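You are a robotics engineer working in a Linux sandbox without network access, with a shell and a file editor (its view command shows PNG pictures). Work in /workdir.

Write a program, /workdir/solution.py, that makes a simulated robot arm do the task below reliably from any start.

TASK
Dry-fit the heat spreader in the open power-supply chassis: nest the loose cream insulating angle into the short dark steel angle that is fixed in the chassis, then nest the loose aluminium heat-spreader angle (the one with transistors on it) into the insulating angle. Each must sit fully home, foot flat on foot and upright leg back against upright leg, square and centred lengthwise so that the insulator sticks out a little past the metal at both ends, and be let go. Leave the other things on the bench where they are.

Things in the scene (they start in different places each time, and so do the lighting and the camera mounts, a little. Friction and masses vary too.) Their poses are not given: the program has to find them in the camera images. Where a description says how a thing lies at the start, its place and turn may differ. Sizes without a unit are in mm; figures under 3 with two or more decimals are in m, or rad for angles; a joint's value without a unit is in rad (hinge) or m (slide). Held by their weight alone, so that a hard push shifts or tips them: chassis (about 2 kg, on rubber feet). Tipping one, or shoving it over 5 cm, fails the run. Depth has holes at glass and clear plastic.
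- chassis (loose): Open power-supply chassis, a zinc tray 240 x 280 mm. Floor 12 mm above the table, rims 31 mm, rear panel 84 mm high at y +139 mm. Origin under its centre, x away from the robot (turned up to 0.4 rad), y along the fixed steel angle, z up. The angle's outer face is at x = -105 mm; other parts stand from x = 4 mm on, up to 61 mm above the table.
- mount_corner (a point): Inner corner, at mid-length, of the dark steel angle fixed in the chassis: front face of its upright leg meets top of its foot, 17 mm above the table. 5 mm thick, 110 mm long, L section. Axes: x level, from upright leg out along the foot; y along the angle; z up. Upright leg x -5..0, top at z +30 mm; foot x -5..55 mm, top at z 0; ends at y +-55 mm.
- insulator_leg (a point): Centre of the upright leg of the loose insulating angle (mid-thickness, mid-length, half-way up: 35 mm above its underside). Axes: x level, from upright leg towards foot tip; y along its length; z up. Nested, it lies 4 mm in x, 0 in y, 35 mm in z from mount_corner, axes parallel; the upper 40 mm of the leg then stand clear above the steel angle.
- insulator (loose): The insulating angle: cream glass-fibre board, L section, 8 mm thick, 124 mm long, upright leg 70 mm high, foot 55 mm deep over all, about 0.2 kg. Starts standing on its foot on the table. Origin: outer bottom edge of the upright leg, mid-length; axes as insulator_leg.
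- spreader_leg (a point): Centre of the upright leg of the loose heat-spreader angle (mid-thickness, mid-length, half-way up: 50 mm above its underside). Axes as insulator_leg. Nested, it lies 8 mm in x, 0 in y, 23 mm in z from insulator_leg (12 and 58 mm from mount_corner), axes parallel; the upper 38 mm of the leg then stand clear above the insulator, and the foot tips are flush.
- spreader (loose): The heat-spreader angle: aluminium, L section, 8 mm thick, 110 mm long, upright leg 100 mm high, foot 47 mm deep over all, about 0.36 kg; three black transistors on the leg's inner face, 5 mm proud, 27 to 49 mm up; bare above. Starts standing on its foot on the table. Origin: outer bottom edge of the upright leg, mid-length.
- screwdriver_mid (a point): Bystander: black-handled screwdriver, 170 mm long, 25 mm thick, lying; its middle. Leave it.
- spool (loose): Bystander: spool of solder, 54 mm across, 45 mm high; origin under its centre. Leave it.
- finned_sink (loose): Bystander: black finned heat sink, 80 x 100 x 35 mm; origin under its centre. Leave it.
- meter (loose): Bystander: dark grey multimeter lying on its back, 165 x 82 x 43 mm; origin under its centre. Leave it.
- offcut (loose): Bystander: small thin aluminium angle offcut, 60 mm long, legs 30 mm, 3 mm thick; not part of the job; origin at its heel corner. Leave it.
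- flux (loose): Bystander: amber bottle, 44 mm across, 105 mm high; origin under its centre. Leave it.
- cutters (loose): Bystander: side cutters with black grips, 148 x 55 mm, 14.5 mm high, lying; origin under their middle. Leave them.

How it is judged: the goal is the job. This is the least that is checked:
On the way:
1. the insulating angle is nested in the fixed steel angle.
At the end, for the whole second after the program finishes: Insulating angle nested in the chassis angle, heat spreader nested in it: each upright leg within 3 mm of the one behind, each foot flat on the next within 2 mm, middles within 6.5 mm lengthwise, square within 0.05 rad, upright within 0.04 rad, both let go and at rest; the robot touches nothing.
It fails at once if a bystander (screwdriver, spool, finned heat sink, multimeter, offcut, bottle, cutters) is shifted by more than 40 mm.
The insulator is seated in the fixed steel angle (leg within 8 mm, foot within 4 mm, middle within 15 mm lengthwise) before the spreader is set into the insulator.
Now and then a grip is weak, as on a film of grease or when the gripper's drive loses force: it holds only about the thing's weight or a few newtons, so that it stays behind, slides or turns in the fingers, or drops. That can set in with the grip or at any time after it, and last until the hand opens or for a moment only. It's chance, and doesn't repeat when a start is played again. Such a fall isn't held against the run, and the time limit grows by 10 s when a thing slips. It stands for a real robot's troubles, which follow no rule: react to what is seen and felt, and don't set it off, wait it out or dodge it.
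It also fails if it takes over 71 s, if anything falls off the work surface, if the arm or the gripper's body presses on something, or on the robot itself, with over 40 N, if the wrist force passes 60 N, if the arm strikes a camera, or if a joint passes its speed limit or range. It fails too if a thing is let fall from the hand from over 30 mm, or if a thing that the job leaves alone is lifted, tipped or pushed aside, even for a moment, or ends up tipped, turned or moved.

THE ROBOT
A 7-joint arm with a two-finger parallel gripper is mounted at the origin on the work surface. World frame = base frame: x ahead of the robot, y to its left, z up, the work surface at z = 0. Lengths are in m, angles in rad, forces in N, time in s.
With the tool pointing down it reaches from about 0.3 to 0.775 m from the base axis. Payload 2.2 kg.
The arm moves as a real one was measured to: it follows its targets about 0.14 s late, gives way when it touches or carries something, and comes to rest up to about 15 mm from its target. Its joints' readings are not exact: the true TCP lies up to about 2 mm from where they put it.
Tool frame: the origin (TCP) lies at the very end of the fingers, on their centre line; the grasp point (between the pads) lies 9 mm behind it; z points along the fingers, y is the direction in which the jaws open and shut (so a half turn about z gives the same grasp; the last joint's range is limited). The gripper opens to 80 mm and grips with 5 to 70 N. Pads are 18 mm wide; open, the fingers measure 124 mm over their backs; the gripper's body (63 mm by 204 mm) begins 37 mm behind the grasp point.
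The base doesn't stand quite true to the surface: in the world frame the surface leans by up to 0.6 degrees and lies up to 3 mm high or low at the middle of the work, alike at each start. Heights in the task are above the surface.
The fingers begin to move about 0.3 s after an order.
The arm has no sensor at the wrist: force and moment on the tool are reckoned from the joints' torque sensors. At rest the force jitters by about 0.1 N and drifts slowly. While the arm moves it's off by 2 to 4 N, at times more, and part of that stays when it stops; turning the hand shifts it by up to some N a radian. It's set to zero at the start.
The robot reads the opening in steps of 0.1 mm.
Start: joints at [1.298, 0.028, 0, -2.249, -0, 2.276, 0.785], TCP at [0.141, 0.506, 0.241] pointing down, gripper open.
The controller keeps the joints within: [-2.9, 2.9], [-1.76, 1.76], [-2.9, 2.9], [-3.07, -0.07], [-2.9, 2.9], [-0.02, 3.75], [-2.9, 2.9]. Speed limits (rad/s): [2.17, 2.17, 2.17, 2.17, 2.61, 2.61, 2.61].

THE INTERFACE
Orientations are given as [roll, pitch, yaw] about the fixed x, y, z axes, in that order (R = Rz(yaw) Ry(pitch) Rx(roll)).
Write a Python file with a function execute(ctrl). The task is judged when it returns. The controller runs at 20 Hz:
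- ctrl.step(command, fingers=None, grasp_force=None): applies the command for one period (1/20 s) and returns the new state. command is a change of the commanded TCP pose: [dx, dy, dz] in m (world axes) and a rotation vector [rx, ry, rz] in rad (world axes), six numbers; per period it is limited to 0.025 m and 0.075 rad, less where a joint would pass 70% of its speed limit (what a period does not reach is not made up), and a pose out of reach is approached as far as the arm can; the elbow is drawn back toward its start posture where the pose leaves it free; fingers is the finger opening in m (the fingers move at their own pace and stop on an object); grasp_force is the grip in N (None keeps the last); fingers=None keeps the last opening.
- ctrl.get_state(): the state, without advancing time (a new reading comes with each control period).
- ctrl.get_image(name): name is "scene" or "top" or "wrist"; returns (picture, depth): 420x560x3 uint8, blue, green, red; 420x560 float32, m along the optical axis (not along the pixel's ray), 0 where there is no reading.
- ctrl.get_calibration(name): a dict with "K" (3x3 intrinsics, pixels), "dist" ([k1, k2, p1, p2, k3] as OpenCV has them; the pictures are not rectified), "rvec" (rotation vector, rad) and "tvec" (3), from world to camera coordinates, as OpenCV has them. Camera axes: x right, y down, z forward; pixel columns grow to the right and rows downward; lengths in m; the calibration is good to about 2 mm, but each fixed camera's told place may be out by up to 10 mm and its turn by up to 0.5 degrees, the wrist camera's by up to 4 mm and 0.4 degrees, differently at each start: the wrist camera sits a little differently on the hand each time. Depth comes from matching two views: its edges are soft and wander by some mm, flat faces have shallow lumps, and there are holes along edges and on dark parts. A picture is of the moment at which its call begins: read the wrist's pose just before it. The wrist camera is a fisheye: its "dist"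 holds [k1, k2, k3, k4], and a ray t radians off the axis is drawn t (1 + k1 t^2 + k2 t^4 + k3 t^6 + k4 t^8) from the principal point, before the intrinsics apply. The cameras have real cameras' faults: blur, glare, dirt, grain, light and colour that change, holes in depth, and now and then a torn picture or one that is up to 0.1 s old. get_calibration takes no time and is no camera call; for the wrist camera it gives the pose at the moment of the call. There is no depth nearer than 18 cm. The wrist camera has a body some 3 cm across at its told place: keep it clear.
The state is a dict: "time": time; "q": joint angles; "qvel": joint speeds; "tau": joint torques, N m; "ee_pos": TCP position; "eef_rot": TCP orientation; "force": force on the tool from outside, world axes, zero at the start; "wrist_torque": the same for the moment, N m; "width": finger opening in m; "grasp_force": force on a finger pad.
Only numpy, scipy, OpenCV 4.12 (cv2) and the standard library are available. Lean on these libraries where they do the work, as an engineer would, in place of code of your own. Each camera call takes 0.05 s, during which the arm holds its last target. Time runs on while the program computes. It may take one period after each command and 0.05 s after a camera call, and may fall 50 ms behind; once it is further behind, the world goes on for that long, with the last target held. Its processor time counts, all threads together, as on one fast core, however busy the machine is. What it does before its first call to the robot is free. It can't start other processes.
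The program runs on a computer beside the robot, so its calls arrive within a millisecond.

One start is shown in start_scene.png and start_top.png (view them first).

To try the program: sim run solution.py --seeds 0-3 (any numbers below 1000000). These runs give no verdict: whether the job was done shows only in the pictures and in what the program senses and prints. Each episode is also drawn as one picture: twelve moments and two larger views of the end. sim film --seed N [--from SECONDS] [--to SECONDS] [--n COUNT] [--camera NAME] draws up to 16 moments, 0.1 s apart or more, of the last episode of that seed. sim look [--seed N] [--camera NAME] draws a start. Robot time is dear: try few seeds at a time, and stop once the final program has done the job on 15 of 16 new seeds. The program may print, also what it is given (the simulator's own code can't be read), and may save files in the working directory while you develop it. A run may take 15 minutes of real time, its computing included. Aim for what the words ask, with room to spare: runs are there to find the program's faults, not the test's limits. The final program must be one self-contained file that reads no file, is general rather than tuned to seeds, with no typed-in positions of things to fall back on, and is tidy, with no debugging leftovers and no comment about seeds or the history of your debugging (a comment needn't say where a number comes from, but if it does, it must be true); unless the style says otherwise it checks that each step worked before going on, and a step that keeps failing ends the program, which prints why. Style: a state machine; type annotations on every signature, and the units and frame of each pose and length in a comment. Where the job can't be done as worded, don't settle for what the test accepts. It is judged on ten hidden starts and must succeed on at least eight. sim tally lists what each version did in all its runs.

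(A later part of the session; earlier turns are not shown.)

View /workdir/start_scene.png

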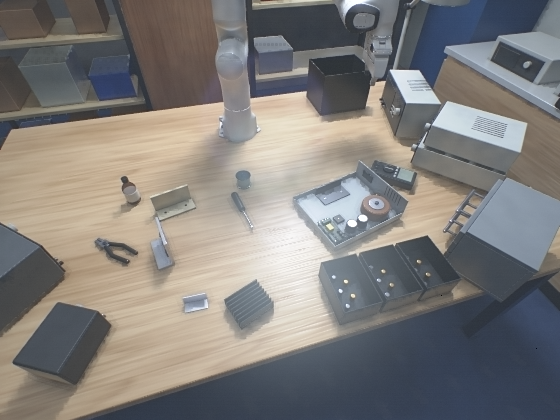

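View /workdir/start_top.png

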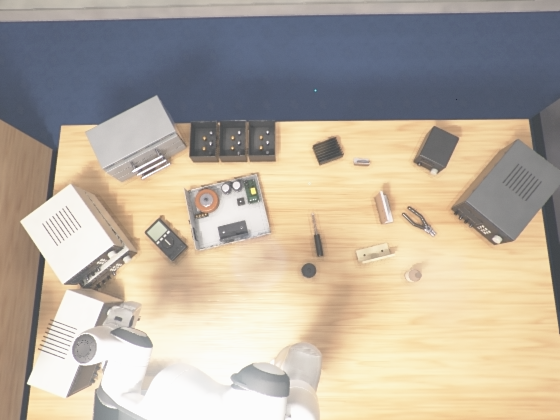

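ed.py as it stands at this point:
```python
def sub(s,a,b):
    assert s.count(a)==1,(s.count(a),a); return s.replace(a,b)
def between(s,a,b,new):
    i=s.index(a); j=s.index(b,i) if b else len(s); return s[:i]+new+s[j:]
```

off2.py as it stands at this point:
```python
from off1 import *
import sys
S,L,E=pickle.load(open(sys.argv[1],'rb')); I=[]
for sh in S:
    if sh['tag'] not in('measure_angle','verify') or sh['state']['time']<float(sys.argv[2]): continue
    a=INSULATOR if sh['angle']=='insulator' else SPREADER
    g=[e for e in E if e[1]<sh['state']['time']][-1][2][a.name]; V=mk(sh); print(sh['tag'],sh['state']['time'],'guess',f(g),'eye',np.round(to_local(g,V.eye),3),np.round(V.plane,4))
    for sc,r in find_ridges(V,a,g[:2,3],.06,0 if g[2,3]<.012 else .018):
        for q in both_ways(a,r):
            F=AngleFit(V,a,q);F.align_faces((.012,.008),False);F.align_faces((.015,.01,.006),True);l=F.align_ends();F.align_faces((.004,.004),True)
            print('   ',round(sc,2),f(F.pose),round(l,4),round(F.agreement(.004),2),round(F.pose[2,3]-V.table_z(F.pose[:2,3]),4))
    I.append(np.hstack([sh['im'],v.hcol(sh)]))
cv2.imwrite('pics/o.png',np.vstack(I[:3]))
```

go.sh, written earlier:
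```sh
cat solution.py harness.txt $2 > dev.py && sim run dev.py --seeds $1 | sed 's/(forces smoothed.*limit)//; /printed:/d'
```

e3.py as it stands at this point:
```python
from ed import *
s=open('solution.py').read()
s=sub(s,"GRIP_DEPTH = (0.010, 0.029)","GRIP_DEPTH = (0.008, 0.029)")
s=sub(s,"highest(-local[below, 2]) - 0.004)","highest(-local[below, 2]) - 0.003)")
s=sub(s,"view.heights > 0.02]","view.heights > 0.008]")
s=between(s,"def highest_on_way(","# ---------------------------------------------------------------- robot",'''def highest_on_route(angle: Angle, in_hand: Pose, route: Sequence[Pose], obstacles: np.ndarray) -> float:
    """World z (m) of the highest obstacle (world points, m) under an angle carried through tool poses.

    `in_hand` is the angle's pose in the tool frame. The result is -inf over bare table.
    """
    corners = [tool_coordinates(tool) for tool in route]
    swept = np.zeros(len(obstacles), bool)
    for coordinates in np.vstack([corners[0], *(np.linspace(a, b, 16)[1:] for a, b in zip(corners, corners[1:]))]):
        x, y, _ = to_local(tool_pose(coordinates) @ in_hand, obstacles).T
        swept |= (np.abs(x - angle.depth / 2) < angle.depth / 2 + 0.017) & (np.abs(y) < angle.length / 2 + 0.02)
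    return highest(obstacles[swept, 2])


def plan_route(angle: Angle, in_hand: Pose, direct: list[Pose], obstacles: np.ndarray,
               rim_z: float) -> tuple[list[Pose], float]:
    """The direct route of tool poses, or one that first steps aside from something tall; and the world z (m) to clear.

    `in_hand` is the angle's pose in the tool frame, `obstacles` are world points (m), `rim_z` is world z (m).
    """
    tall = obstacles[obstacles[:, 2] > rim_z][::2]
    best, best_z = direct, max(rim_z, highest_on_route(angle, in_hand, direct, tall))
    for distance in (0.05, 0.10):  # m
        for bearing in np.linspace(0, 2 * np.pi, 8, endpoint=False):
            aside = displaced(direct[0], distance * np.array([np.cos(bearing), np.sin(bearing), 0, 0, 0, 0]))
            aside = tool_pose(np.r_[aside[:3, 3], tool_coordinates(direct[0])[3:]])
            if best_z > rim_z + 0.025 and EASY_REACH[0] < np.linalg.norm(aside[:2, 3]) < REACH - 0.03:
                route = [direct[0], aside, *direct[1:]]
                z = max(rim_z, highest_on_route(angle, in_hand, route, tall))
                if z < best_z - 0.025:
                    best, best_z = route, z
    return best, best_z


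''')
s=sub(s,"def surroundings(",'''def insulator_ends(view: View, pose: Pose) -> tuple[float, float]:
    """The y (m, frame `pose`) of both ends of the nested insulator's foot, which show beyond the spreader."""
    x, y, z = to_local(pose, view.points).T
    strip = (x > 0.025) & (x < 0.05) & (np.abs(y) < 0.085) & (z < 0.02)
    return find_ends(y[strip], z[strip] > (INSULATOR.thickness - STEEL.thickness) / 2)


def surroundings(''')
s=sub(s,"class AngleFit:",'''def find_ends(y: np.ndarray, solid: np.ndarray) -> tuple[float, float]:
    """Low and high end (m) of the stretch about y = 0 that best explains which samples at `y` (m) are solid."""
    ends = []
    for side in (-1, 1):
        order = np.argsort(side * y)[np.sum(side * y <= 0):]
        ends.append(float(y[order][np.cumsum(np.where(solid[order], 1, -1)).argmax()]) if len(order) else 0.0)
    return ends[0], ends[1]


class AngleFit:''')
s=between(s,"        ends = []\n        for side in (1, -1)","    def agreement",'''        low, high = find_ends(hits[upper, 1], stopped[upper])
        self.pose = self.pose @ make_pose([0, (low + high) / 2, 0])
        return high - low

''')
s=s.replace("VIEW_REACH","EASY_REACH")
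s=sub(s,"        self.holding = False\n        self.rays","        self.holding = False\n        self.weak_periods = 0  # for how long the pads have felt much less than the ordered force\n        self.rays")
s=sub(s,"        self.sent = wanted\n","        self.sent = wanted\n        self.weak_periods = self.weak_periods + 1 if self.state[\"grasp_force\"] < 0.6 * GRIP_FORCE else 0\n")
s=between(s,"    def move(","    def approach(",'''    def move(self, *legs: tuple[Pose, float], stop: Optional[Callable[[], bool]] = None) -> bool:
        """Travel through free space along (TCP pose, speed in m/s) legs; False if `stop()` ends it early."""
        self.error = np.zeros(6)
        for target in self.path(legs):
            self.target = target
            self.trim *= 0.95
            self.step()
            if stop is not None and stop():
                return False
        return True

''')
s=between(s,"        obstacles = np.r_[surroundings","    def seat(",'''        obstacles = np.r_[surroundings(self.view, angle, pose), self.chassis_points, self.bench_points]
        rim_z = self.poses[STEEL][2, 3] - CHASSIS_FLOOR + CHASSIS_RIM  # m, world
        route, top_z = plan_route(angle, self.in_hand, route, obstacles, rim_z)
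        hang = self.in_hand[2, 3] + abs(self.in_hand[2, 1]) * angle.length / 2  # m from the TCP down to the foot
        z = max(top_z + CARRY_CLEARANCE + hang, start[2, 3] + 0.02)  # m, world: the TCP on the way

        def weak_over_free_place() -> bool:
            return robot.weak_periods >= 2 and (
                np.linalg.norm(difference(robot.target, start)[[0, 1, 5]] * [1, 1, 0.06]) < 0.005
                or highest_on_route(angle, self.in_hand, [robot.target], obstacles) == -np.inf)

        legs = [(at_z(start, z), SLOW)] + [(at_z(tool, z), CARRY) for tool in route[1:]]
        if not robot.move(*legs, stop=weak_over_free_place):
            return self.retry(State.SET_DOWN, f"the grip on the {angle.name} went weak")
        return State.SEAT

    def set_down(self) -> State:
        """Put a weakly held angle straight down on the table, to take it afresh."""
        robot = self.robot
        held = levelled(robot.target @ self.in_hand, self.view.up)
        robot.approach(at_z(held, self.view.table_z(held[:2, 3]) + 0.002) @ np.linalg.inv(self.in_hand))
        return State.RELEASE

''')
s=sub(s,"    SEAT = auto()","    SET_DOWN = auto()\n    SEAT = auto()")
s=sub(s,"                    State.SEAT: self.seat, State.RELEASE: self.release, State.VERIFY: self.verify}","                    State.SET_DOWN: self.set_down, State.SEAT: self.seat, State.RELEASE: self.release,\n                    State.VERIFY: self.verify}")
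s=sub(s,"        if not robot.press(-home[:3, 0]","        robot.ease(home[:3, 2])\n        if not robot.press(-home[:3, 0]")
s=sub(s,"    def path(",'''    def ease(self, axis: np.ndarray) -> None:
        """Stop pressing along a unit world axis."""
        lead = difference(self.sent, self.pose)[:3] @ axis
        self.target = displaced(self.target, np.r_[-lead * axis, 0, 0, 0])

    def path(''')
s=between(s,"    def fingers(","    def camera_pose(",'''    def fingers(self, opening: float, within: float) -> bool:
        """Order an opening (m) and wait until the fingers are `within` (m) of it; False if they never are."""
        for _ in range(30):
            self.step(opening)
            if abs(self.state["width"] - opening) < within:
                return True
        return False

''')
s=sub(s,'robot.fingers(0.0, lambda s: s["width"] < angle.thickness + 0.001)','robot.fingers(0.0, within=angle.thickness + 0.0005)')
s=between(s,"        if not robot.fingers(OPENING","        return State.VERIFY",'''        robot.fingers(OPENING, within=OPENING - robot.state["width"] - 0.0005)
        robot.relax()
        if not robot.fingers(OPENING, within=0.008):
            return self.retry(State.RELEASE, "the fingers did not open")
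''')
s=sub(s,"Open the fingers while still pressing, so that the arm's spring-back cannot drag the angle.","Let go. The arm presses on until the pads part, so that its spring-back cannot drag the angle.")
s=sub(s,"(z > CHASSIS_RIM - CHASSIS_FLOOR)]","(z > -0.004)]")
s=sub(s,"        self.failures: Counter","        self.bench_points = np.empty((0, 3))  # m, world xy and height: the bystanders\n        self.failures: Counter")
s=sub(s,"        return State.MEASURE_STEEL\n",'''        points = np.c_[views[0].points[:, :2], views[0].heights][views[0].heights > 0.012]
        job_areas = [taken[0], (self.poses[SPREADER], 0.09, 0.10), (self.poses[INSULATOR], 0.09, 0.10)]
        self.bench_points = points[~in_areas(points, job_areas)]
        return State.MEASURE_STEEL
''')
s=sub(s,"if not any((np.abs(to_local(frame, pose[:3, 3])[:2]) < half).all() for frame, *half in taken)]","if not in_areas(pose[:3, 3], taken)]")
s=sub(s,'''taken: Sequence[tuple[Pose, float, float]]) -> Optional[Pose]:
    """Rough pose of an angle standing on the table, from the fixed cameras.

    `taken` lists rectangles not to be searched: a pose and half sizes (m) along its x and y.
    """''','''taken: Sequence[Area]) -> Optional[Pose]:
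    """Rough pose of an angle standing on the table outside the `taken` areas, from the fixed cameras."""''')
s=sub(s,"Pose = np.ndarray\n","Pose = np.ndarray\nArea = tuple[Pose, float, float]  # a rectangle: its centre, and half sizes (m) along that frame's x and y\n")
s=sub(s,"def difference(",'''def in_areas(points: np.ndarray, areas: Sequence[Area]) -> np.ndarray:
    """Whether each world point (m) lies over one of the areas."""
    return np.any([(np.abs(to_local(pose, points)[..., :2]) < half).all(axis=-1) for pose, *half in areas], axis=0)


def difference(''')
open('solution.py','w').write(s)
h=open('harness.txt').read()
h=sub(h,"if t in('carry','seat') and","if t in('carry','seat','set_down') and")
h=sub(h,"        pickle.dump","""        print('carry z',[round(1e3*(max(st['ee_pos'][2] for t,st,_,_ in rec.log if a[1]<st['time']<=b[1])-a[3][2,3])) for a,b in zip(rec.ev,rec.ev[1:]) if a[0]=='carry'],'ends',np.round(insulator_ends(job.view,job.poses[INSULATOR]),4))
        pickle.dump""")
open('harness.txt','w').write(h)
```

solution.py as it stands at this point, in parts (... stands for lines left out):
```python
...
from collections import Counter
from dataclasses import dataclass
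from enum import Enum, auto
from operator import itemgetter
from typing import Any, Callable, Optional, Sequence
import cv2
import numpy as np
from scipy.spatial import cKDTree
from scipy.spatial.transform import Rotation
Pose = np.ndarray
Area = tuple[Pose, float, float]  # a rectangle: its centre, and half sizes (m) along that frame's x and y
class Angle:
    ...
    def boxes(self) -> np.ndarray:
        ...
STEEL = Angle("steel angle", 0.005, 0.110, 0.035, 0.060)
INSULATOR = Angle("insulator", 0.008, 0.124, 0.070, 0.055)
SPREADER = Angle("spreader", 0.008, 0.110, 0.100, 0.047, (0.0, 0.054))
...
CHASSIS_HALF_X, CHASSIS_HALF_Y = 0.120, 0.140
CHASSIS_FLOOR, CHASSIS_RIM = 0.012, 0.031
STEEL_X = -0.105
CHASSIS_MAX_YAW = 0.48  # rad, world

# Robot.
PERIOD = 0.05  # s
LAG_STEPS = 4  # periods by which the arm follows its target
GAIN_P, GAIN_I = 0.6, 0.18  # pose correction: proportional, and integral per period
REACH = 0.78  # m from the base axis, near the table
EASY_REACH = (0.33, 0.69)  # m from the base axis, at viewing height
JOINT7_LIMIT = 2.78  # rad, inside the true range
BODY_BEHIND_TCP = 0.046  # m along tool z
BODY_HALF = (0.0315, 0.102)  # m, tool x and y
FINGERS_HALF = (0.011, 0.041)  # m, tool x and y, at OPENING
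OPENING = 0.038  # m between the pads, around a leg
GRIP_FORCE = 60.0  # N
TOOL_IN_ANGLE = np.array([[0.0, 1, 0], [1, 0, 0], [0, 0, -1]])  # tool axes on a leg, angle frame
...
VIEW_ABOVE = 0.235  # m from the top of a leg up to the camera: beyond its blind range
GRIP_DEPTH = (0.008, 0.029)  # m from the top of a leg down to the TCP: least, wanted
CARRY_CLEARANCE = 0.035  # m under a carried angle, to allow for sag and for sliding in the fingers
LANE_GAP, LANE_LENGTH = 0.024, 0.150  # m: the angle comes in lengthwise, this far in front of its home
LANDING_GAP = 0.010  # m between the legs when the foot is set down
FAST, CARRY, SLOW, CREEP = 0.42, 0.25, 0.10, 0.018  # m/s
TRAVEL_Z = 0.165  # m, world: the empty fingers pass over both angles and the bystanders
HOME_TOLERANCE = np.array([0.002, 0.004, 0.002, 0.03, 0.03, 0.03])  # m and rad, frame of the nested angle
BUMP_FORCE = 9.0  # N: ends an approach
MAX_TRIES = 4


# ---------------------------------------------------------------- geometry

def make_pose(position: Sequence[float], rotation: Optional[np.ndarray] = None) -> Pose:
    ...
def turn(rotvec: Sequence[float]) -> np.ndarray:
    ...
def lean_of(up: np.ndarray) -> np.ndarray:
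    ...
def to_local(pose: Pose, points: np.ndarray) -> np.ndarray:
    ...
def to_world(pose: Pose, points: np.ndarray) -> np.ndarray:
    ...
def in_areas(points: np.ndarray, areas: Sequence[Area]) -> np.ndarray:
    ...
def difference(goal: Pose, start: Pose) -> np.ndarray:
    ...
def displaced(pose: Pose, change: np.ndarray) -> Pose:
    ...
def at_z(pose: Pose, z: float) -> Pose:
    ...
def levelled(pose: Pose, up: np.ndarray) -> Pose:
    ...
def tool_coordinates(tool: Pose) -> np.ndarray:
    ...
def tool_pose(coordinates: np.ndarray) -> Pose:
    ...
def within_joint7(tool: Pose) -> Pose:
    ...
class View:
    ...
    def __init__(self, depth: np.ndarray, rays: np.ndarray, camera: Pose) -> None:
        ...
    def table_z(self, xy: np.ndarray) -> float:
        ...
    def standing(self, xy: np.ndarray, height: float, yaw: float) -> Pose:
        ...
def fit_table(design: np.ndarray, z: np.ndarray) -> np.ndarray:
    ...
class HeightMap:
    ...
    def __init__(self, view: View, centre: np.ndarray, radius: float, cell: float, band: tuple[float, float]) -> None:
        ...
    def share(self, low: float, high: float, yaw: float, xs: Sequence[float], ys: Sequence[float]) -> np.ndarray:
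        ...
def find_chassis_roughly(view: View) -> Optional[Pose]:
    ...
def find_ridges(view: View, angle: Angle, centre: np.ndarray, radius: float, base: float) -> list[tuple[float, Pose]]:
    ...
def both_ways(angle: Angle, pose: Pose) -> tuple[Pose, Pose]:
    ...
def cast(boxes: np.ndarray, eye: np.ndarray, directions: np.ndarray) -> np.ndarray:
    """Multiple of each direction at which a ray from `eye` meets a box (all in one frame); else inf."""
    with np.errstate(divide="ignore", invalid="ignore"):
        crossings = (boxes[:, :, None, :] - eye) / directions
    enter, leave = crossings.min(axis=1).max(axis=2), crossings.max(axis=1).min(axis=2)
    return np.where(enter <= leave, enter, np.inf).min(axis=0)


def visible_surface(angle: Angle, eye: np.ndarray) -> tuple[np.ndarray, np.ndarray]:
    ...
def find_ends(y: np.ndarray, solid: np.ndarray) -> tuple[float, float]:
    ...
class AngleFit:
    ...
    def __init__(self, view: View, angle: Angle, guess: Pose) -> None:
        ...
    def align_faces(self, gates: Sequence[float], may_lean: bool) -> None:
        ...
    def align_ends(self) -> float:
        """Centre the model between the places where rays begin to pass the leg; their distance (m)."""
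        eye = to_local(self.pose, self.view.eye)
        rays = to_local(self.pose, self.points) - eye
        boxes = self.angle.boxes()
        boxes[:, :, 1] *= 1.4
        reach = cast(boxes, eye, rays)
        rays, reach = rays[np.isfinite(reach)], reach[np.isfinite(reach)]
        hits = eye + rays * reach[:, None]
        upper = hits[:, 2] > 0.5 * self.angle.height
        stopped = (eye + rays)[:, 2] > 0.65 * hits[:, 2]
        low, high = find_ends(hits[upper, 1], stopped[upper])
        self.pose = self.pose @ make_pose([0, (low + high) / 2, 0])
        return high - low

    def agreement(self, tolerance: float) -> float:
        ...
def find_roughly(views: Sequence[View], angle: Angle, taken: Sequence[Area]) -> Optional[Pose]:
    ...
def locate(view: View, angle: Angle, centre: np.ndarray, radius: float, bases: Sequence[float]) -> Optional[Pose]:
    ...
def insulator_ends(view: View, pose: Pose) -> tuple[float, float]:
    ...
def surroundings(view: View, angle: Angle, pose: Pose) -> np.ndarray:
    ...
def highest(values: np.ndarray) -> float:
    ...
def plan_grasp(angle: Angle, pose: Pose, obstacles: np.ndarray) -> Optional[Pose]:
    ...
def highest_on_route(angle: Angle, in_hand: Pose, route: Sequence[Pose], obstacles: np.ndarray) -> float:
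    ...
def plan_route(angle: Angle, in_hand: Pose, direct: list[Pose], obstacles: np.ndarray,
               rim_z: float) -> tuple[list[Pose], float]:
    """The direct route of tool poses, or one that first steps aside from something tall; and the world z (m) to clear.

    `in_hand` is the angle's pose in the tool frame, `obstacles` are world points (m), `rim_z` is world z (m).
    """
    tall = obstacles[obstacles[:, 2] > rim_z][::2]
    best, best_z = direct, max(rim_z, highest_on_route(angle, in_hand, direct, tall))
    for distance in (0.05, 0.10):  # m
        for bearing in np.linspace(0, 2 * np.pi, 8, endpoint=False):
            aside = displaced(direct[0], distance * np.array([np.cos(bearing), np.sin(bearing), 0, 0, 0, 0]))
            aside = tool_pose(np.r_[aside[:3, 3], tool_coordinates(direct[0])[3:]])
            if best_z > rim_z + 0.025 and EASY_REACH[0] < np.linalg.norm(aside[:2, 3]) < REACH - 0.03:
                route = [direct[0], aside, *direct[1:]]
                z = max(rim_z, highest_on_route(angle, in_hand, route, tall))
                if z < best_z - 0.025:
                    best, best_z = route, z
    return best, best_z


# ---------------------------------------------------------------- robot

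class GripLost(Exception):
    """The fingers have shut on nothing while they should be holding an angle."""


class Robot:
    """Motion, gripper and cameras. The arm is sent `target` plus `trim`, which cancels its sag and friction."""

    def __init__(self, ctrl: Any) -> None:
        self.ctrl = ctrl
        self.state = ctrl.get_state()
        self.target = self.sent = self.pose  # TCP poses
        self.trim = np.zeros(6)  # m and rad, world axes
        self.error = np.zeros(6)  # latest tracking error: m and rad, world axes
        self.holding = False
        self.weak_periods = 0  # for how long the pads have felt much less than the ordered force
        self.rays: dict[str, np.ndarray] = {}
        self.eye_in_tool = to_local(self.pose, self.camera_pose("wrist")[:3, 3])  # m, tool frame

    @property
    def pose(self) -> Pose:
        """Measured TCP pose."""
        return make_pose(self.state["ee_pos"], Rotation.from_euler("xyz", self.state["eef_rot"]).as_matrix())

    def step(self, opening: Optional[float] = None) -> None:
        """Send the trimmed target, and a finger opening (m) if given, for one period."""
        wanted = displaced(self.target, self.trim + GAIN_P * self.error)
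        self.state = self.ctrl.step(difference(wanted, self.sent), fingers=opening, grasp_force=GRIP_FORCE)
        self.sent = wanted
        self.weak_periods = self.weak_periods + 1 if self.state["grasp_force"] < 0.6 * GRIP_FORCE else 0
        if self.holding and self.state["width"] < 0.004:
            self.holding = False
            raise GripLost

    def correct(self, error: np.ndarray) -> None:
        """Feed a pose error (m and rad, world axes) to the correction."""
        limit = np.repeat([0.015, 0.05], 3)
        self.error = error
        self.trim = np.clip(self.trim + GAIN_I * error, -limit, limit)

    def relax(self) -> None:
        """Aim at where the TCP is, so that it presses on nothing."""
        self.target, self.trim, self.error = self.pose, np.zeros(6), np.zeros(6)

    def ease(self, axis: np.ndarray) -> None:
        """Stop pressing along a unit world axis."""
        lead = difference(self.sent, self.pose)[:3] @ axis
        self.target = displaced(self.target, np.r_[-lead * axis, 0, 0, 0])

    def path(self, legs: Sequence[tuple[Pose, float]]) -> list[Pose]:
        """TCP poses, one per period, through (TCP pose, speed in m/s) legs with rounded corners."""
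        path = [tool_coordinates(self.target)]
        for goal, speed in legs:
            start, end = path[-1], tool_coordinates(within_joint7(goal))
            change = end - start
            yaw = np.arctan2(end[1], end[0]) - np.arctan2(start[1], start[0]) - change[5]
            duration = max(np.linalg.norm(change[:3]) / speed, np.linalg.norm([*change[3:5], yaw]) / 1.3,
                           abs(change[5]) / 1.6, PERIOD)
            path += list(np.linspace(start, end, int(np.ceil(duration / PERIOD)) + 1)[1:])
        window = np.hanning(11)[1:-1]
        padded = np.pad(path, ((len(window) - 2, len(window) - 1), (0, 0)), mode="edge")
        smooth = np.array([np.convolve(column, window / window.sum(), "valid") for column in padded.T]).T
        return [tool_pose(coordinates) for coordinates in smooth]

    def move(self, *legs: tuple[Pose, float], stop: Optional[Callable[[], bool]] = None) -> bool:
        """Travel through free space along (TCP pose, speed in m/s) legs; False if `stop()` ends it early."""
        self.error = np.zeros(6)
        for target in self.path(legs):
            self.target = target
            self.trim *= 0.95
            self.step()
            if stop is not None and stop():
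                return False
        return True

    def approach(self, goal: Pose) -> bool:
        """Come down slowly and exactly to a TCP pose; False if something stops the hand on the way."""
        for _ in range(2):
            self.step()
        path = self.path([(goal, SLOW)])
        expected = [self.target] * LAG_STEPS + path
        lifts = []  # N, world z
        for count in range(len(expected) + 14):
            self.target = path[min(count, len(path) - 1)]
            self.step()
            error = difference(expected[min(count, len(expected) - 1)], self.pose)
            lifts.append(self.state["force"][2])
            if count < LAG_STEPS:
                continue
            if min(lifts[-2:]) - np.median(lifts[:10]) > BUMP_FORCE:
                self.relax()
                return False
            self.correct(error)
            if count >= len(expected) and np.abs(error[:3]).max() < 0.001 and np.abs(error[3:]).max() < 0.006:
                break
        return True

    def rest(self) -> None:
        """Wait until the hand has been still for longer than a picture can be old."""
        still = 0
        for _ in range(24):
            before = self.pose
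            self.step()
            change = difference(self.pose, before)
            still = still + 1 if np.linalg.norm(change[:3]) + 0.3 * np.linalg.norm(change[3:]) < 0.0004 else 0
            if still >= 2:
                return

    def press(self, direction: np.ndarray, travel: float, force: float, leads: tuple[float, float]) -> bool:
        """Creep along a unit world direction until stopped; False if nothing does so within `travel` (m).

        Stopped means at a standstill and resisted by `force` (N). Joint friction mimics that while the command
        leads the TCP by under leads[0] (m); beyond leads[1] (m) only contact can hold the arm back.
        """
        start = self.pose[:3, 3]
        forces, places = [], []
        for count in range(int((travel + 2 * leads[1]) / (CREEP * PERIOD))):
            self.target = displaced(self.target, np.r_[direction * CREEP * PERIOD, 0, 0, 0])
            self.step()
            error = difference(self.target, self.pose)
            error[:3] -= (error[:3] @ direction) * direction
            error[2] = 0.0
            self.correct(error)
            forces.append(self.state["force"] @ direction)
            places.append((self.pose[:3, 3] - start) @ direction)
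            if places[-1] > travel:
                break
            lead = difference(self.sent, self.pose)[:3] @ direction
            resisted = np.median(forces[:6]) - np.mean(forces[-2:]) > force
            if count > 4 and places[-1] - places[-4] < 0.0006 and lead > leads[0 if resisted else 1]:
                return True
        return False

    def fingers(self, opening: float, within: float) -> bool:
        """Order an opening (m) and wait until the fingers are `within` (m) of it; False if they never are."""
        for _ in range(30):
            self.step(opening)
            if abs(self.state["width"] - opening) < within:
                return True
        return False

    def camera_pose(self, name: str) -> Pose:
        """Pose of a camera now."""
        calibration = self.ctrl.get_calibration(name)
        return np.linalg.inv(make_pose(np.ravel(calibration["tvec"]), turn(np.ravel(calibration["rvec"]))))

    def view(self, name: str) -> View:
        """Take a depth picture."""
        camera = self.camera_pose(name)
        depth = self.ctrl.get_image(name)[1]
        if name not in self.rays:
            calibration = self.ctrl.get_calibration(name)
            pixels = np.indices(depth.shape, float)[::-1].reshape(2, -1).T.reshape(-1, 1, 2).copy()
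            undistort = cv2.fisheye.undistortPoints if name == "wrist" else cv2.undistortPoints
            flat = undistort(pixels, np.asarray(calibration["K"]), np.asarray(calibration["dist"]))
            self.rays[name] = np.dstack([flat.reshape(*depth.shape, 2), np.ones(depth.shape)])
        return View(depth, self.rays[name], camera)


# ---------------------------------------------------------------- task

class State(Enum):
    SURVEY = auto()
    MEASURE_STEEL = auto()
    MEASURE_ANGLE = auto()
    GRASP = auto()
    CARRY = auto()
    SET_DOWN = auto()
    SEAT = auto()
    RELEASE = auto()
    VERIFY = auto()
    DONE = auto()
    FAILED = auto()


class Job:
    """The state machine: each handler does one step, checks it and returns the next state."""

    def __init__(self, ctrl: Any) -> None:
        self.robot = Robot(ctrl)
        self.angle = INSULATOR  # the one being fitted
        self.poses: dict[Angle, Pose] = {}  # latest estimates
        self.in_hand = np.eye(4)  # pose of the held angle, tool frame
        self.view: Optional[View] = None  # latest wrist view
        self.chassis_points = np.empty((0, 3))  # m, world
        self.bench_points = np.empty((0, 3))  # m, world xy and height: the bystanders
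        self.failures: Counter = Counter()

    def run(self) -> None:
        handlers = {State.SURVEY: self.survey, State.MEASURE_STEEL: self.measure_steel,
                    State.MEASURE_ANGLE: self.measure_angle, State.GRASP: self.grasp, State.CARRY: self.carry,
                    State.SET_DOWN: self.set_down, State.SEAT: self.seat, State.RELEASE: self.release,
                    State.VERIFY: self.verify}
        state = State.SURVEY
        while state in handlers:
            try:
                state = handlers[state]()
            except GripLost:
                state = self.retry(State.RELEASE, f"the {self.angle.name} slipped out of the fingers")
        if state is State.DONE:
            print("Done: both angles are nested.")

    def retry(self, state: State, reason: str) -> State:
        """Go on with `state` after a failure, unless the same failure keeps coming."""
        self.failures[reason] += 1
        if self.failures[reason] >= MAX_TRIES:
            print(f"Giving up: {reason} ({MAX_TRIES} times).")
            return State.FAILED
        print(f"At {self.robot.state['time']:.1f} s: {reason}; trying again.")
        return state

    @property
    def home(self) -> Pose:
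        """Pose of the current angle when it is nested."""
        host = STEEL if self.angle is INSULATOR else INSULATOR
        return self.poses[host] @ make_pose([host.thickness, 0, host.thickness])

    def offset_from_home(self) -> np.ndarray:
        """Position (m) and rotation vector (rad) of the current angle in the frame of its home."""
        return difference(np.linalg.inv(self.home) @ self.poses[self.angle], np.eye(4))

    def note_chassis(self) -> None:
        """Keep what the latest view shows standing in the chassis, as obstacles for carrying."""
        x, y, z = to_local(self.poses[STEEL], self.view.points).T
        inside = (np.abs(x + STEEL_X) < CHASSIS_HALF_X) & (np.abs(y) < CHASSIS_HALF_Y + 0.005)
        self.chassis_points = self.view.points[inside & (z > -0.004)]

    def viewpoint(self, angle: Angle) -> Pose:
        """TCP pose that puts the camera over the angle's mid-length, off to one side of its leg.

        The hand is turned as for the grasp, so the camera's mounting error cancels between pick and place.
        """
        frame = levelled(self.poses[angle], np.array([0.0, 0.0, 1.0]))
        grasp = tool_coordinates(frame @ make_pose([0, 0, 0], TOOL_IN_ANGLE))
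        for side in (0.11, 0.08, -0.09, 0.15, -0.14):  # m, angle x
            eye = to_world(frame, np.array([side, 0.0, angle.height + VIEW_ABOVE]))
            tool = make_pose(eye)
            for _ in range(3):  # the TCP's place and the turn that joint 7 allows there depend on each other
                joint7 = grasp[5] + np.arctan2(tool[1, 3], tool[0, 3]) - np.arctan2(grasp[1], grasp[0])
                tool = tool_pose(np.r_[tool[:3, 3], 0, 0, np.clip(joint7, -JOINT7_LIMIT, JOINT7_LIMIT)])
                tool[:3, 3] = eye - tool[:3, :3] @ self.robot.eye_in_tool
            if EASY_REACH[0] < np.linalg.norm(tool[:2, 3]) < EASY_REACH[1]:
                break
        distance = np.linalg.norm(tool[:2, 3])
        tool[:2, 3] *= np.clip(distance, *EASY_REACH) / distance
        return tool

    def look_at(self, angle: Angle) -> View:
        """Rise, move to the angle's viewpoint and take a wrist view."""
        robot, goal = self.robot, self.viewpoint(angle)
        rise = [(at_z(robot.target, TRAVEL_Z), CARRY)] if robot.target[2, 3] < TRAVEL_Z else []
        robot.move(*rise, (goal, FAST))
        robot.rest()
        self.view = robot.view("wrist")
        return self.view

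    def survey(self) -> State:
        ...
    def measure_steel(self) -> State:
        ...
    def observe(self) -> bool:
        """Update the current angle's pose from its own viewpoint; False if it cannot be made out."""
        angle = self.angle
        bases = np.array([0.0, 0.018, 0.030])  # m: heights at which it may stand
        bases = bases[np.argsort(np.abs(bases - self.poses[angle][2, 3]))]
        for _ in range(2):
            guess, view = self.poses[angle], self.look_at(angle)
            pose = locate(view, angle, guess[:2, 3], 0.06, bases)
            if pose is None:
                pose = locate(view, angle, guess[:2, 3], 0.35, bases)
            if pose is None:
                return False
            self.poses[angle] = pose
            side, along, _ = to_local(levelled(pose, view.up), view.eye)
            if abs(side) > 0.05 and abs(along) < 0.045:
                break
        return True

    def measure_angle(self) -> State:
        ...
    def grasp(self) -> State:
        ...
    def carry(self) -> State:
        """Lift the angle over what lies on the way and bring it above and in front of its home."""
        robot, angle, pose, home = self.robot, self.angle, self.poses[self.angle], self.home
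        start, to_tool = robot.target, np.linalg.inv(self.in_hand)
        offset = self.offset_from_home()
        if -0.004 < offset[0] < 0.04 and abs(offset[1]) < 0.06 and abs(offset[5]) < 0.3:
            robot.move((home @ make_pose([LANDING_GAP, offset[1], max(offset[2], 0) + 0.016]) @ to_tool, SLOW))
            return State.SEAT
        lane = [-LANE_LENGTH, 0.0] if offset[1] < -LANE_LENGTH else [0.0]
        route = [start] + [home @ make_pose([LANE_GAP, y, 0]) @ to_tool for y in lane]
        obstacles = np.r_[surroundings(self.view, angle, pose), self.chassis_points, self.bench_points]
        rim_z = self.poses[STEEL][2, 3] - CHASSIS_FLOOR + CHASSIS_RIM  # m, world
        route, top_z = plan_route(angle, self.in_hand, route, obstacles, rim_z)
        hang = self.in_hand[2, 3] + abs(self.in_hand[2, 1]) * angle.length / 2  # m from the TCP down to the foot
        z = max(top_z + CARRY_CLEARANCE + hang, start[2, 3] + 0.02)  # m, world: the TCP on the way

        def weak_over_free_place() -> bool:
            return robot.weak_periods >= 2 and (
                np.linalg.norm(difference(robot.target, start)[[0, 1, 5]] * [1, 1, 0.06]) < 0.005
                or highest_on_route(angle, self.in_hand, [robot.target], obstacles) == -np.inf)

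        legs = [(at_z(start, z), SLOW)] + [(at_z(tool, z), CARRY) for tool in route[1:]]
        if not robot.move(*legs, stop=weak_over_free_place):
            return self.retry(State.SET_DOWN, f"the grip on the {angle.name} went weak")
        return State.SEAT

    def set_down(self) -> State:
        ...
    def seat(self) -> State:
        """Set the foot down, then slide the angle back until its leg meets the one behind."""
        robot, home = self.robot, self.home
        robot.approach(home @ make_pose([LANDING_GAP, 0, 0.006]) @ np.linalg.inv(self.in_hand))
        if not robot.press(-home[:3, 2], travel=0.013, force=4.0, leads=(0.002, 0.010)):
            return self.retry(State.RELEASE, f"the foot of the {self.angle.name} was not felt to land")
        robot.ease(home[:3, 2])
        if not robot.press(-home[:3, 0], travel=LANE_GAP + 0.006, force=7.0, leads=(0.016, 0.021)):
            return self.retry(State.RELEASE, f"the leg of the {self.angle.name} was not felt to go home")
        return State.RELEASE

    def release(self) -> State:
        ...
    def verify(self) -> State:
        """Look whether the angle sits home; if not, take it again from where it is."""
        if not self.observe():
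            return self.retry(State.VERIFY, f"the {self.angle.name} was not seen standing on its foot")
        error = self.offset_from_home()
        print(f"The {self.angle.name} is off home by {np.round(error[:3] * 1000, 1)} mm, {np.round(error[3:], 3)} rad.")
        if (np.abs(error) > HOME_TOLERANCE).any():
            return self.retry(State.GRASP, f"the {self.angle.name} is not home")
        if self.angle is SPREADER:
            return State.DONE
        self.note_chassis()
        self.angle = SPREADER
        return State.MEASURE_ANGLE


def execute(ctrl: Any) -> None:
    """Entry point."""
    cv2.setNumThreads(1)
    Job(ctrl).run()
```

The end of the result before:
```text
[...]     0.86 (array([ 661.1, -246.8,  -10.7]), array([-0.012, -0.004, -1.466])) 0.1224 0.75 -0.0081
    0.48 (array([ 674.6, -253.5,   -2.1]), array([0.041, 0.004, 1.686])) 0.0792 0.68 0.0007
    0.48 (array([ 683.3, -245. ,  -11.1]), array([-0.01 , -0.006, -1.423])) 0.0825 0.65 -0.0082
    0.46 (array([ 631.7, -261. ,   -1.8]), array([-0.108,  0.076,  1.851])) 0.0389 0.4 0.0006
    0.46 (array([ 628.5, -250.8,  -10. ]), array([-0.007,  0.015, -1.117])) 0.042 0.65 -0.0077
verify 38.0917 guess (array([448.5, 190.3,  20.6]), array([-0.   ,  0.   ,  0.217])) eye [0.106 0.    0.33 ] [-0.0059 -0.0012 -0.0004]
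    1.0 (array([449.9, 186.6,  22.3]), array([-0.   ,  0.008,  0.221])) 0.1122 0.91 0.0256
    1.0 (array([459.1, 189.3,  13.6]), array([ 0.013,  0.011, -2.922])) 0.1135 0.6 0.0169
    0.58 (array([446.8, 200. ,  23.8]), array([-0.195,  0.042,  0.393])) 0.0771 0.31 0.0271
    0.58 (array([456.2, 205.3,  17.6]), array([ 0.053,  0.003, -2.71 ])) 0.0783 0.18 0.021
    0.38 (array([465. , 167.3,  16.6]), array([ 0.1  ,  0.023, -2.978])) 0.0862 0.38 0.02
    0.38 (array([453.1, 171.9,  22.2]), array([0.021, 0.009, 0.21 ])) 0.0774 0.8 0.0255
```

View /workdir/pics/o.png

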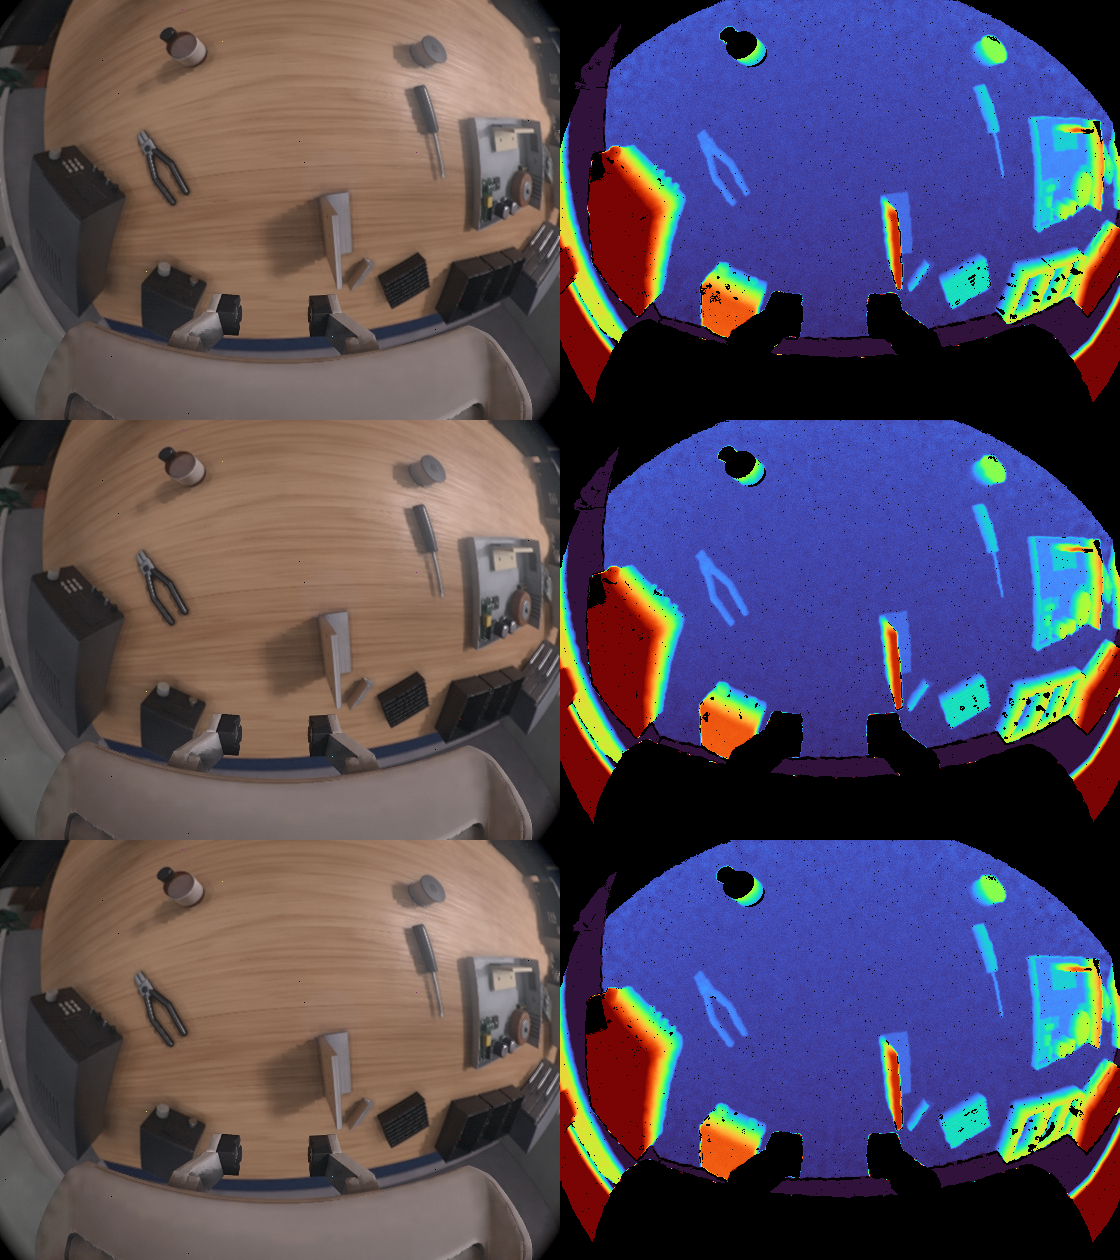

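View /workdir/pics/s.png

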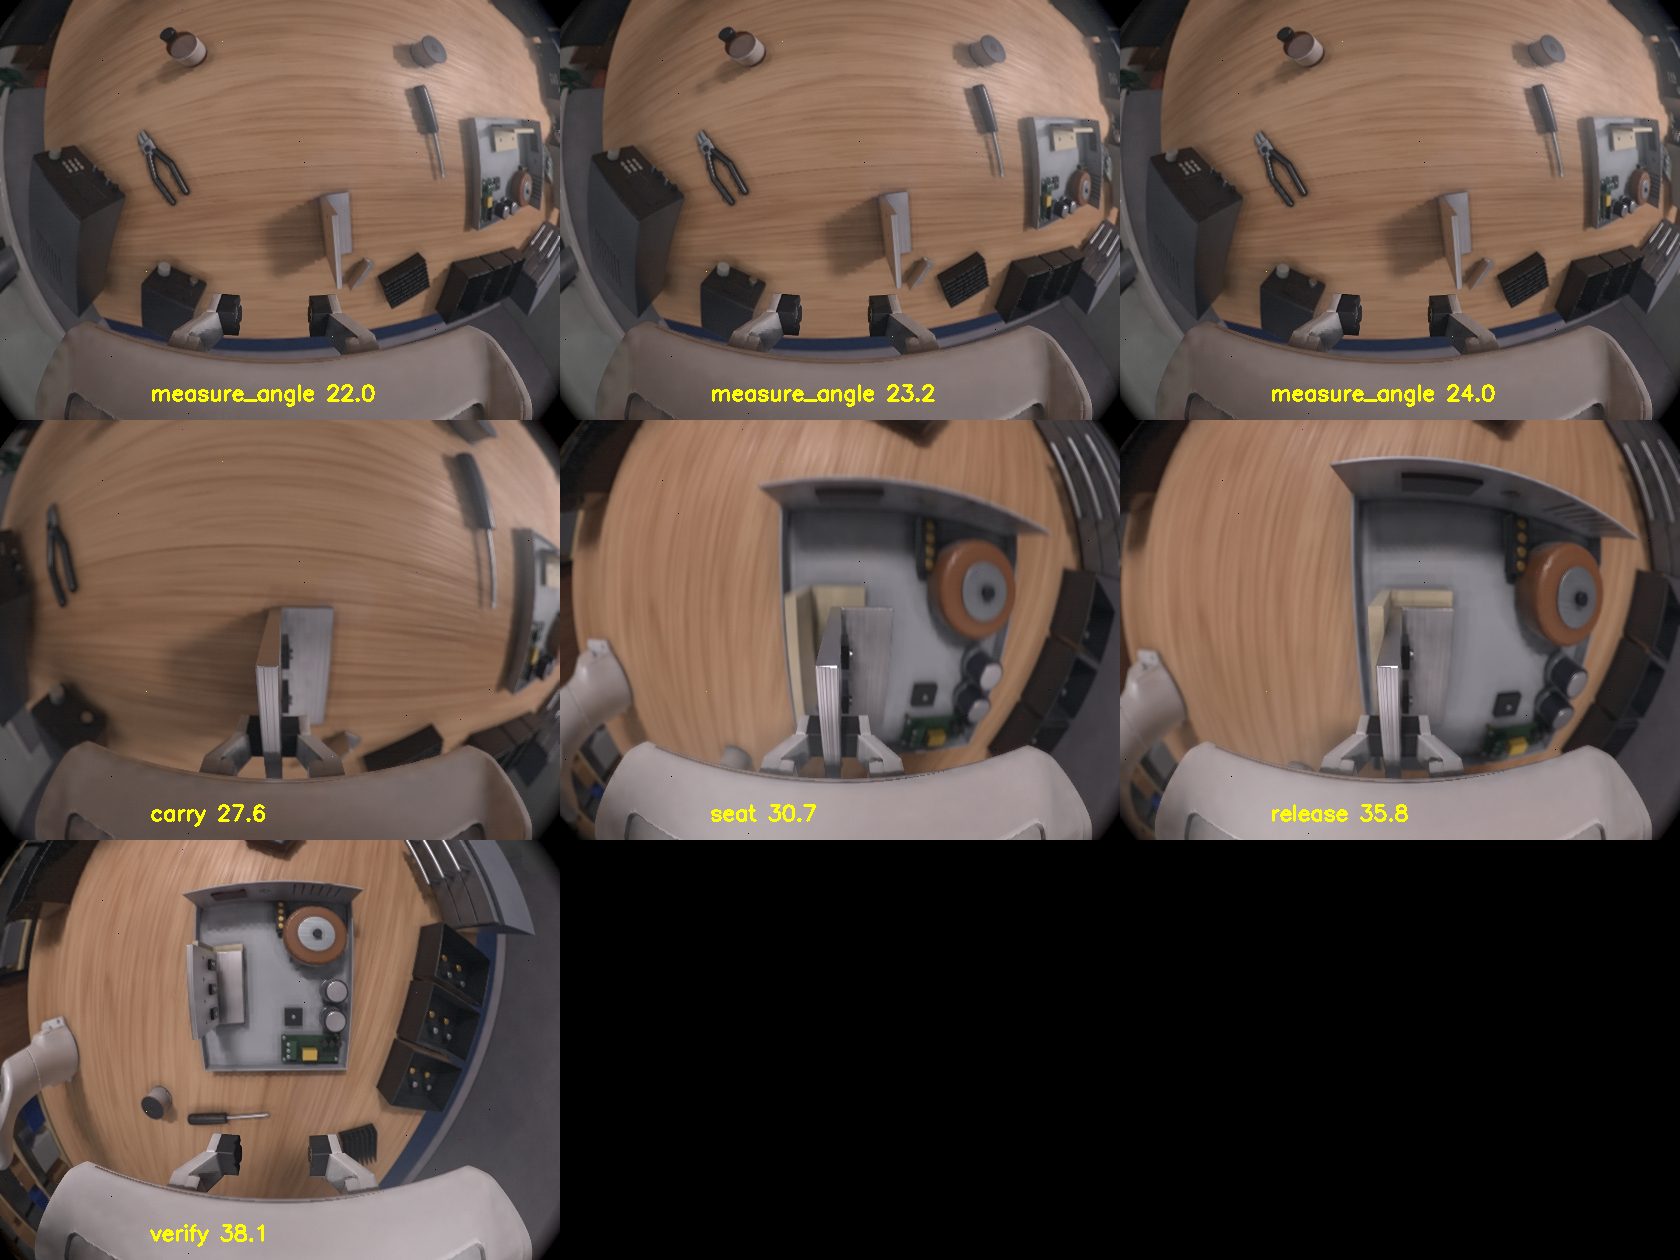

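```bash
cd /workdir; cat > e4.py <<'E'
from ed import *
s=open('solution.py').read()
s=sub(s,"EASY_REACH = (0.33, 0.69)  # m from the base axis, at viewing height","EASY_REACH = (0.33, 0.755)  # m from the base axis: for poses that can be chosen freely")
s=sub(s,"REACH = 0.78  # m from the base axis, near the table","REACH = 0.78  # m from the base axis")
s=sub(s,"< REACH - 0.03:","< EASY_REACH[1]:")
s=between(s,"        boxes = self.angle.boxes()\n","        self.pose = self.pose @ make_pose([0, (low",'''        long_leg = self.angle.boxes()[:1] * [1, 1.4, 1]
        rays = rays[np.isfinite(cast(long_leg, eye, rays))]
        entries = eye + rays * cast(long_leg, eye, rays)[:, None]
        exits = eye - rays * cast(long_leg, eye, -rays)[:, None]
        hits = np.where(np.abs(exits[:, 1:2]) < np.abs(entries[:, 1:2]), exits, entries)
        upper = hits[:, 2] > 0.5 * self.angle.height
        stopped = (eye + rays)[:, 2] > 0.65 * hits[:, 2]
        low, high = find_ends(hits[upper, 1], stopped[upper])
''')
s=sub(s,"Multiple of each direction at which a ray from `eye` meets a box (all in one frame); else inf.","Least multiple of each direction at which a line through `eye` is in a box, or inf; m, all in one frame.")
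s=between(s,"            start, end = path[-1]","        window =",'''            line = np.linspace(path[-1], tool_coordinates(within_joint7(goal)), 20)
            times = np.r_[0, np.cumsum(travel_times(line, speed))]
            ticks = np.linspace(0, times[-1], int(np.ceil(times[-1] / PERIOD)) + 1)[1:]
            path += list(np.array([np.interp(ticks, times, column) for column in line.T]).T)
''')
s=sub(s,"class GripLost(",'''def travel_times(line: np.ndarray, speed: float) -> np.ndarray:
    """Times (s) between rows of tool coordinates that keep to `speed` (m/s) and well under the joints' limits."""
    bearing = np.arctan2(line[:, 1], line[:, 0])
    stretch = np.hypot(np.hypot(line[:, 0], line[:, 1]) - WRIST_SETBACK, line[:, 2] - LEVEL_Z) / ARM_LENGTH
    elbow = 2 * np.arccos(np.minimum(stretch, 0.99))
    steps = np.diff(line, axis=0)
    turns = np.abs([np.diff(bearing), np.diff(elbow), np.diff(bearing) - steps[:, 5], *steps[:, 3:].T]).T
    rates = [1.2, 1.3, 1.3, 0.5, 0.5, 1.6]  # rad/s: base, elbow, yaw, the two leans, joint 7
    return np.maximum(np.linalg.norm(steps[:, :3], axis=1) / speed, (turns / rates).max(axis=1)) + 1e-4


class GripLost(''')
s=sub(s,"JOINT7_LIMIT = 2.78","ARM_LENGTH = 0.719  # m from shoulder to wrist, stretched\nWRIST_SETBACK = 0.088  # m from the wrist out to the tool axis\nLEVEL_Z = 0.115  # m, world: TCP z at which wrist and shoulder are level\nJOINT7_LIMIT = 2.78")
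s=between(s,"        for side in (0.11","    def look_at(",'''        options = []
        for side in (0.11, 0.08, -0.09, 0.15, -0.14):  # m, angle x, the best first
            eye = to_world(frame, np.array([side, 0.0, angle.height + VIEW_ABOVE]))
            tool = make_pose(eye)
            for _ in range(3):  # the TCP's place and the turn that joint 7 allows there depend on each other
                joint7 = grasp[5] + np.arctan2(tool[1, 3], tool[0, 3]) - np.arctan2(grasp[1], grasp[0])
                tool = tool_pose(np.r_[tool[:3, 3], 0, 0, np.clip(joint7, -JOINT7_LIMIT, JOINT7_LIMIT)])
                tool[:3, 3] = eye - tool[:3, :3] @ self.robot.eye_in_tool
            wanted = np.linalg.norm(tool[:2, 3])
            allowed = np.clip(wanted, *EASY_REACH)
            tool[:2, 3] *= allowed / wanted
            options.append((abs(allowed - wanted), tool))
        return min(options, key=itemgetter(0))[1]

''')
s=sub(s,"            if abs(side) > 0.05 and abs(along) < 0.045:\n","            nowhere_better = np.linalg.norm(difference(self.viewpoint(angle), self.robot.target)[:3]) < 0.025\n            if nowhere_better or (abs(side) > 0.05 and abs(along) < 0.045 and pose[:3, 0] @ guess[:3, 0] > 0.9):\n")
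s=sub(s,"        forces, places = [], []\n","        forces, places, lead = [], [], 0.0\n")
s=sub(s,"            self.target = displaced(self.target, np.r_[direction * CREEP * PERIOD, 0, 0, 0])","            speed = 2 * CREEP if lead < leads[0] - 0.008 else CREEP\n            self.target = displaced(self.target, np.r_[direction * speed * PERIOD, 0, 0, 0])")
s=sub(s,"leads=(0.016, 0.021)","leads=(0.020, 0.025)")
s=sub(s,'''    @property
    def home(self) -> Pose:
        """Pose of the current angle when it is nested."""
        host = STEEL if self.angle is INSULATOR else INSULATOR
        return self.poses[host] @ make_pose([host.thickness, 0, host.thickness])
''','''    @property
    def host(self) -> Angle:
        """The angle into which the current one goes."""
        return STEEL if self.angle is INSULATOR else INSULATOR

    @property
    def home(self) -> Pose:
        """Pose of the current angle when it is nested."""
        return self.poses[self.host] @ make_pose([self.host.thickness, 0, self.host.thickness])
''')
s=sub(s,"    def note_chassis(",'''    def on_host(self) -> bool:
        """Whether the current angle stands on its host's foot, roughly the right way round."""
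        x, y, z, *rotvec = self.offset_from_home()
        return -0.006 < x < 0.04 and abs(y) < 0.05 and abs(z) < 0.008 and np.linalg.norm(rotvec) < 0.3

    def host_has_moved(self) -> bool:
        """Whether the latest view shows the host knocked out of place; its pose is then updated."""
        known = self.poses[self.host]
        if np.linalg.norm(self.view.eye[:2] - known[:2, 3]) > 0.25:
            return False
        seen = locate(self.view, self.host, known[:2, 3], 0.05, [known[2, 3] - self.view.table_z(known[:2, 3])])
        if seen is None or (np.abs(difference(seen, known)) < np.repeat([0.004, 0.05], 3)).all():
            return False
        self.poses[self.host] = seen
        return True

    def note_chassis(''')
s=sub(s,"if -0.004 < offset[0] < 0.04 and abs(offset[1]) < 0.06 and abs(offset[5]) < 0.3:","if self.on_host():")
s=between(s,"        error = self.offset_from_home()\n        print","def execute",'''        if not self.on_host():
            if not self.host_has_moved():
                return State.GRASP
            host, self.angle = self.host, INSULATOR
            return self.retry(State.MEASURE_STEEL if host is STEEL else State.VERIFY, f"the {host.name} has moved")
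        if self.angle is SPREADER:
            low, high = insulator_ends(self.view, self.poses[INSULATOR])
            if abs(high - low - INSULATOR.length) < 0.005:
                self.poses[INSULATOR] = self.poses[INSULATOR] @ make_pose([0, (low + high) / 2, 0])
        error = self.offset_from_home()
        print(f"The {self.angle.name} is {np.round(error[:3] * 1000, 1)} mm, {np.round(error[3:], 3)} rad from home.")
        error[0] = max(error[0], 0.0)  # a leg further back than expected has taken the chassis along
        if (np.abs(error) > HOME_TOLERANCE).any():
            return self.retry(State.GRASP, f"the {self.angle.name} is not fully home")
        if self.angle is INSULATOR:
            self.note_chassis()
            self.angle = SPREADER
            return State.MEASURE_ANGLE
        if abs(to_local(self.poses[STEEL], self.poses[INSULATOR][:3, 3])[1]) > 1.5 * HOME_TOLERANCE[1]:
            print("Giving up: the insulator has shifted lengthwise under the spreader.")
            return State.FAILED
        return State.DONE


''')
s=sub(s,"[0.002, 0.004, 0.002, 0.03","[0.002, 0.0035, 0.0015, 0.03")
open('solution.py','w').write(s)
h=open('harness.txt').read()
h=sub(h,"q7 %.2f)'","q7 %.2f mis %.2f)'"); h=sub(h,"job.robot.state['q'][6])","job.robot.state['q'][6],job.robot.pose[:3,0]@job.poses[job.angle][:3,0])")
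open('harness.txt','w').write(h)
E
python3 e4.py; python3 off2.py data/r_16840438.pkl 20 | grep -A1 guess
cat > f1.txt <<'E'
JOINT7_LIMIT=2.38
_f={'on':False,'done':False}
def FAULT(s,fingers,g):
    if s.tag=='carry' and not _f['done'] and s.log[-1][1]['time']-s.ev[-1][1]>0.85: _f.update(on=True,done=True)
    if s.tag=='release': _f['on']=False
    return fingers,(5 if _f['on'] else g)
E
cat > f2.txt <<'E'
_f={}
def FAULT(s,fingers,g):
    a=s.job.angle.name
    if s.tag=='carry' and a not in _f and to_local(s.job.home,s.job.robot.pose[:3,3])[1]>(-0.23 if a=='insulator' else -0.36): _f[a]=0
    if a in _f:
        _f[a]+=1
        if _f[a]==1: return 0.011,g
        if _f[a]==5: return 0.0,g
    return fingers,g
E
bash go.sh 8 f1.txt; bash go.sh 9 f2.txt
```

```text
measure_angle 22.0083 guess (array([ 668.1, -252. ,    1.3]), array([-0.002,  0.004,  1.606])) eye [-0.052  0.143  0.332] [-0.0093  0.0001  0.0034]
    0.86 (array([ 663.2, -254.4,   -2.4]), array([0.012, 0.003, 1.673])) 0.1089 0.83 0.0004
--
measure_angle 23.2417 guess (array([ 668.1, -252. ,    1.3]), array([-0.002,  0.004,  1.606])) eye [-0.052  0.144  0.331] [-0.0093  0.0001  0.0035]
    1.0 (array([ 661.9, -254.7,   -2.3]), array([0.006, 0.003, 1.675])) 0.1094 0.83 0.0004
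--
measure_angle 23.9917 guess (array([ 668.1, -252. ,    1.3]), array([-0.002,  0.004,  1.606])) eye [-0.054  0.145  0.329] [-0.0092  0.0002  0.0035]
    0.86 (array([ 661.9, -254.8,   -2.3]), array([0.006, 0.004, 1.674])) 0.1068 0.8 0.0004
--
verify 38.0917 guess (array([448.5, 190.3,  20.6]), array([-0.   ,  0.   ,  0.217])) eye [0.106 0.    0.33 ] [-0.0059 -0.0012 -0.0004]
    1.0 (array([449.9, 186.6,  22.3]), array([-0.   ,  0.008,  0.221])) 0.1122 0.91 0.0256
seed 8: ran (48.05 s, 0.6 s of it while the program computed)
  peaks : {'wrist_N': 6.39, 'joint_speed': 0.54}
    At 10.7 s: the grip on the insulator went weak; trying again.
    The insulator is [ 0.1  0.6 -0.1] mm, [-0.    -0.     0.002] rad from home.
    The spreader is [ 0.2 -1.8  0.2] mm, [ 0.    -0.     0.003] rad from home.
    Done: both angles are nested.
    survey@0.0 measure_steel@0.4 measure_angle@3.7 grasp@6.1 carry@9.6 (depth 29 along -0 q7 -1.02 mis -0.00) set_down@10.7 release@12.5 verify@13.2 grasp@15.1 carry@18.6 (depth 29 along -0 q7 -0.99 mis -0.00) seat@20.9 release@25.0 verify@25.6 measure_angle@27.4 grasp@31.0 carry@34.8 (depth 29 along 1 q7 2.37 mis -0.54) seat@40.1 release@44.3 verify@45.0
    data/r_17509826.pkl
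    WEAK 10.6-12.5 n=39 min 5.0
    carry z [49, 55, 106] ends [-0.0621  0.0621]
seed 8 drawn, picture: /workdir/pics/film_15_8.png
1 run
seed 9: ran (51.2 s, 1.1 s of it while the program computed)
  peaks : {'wrist_N': 6.98, 'joint_speed': 0.6}
    At 12.5 s: the insulator slipped out of the fingers; trying again.
    The insulator is [-0.1 -0.6  0. ] mm, [-0.     0.     0.002] rad from home.
    At 33.9 s: the spreader slipped out of the fingers; trying again.
    The spreader is [-0.1  0.1 -0.1] mm, [ 0.    -0.    -0.001] rad from home.
    Done: both angles are nested.
    survey@0.0 measure_steel@0.5 measure_angle@3.6 grasp@6.3 carry@9.8 (depth 29 along 0 q7 -1.65 mis -0.01) release@12.5 verify@13.2 grasp@14.9 carry@18.3 (depth 29 along 1 q7 -0.41 mis -0.00) seat@19.7 release@23.4 verify@24.0 measure_angle@25.8 grasp@27.9 carry@31.5 (depth 29 along 0 q7 -2.78 mis 0.04) release@33.9 verify@34.6 grasp@37.9 carry@41.4 (depth 29 along 0 q7 -1.07 mis -0.00) seat@43.7 release@47.5 verify@48.1
    data/r_17571395.pkl
    WEAK 12.2-33.9 n=14 min 0.0
    carry z [55, 53, 70, 64] ends [-0.0628  0.0628]
seed 9 drawn, picture: /workdir/pics/film_16_9.png
1 run
```

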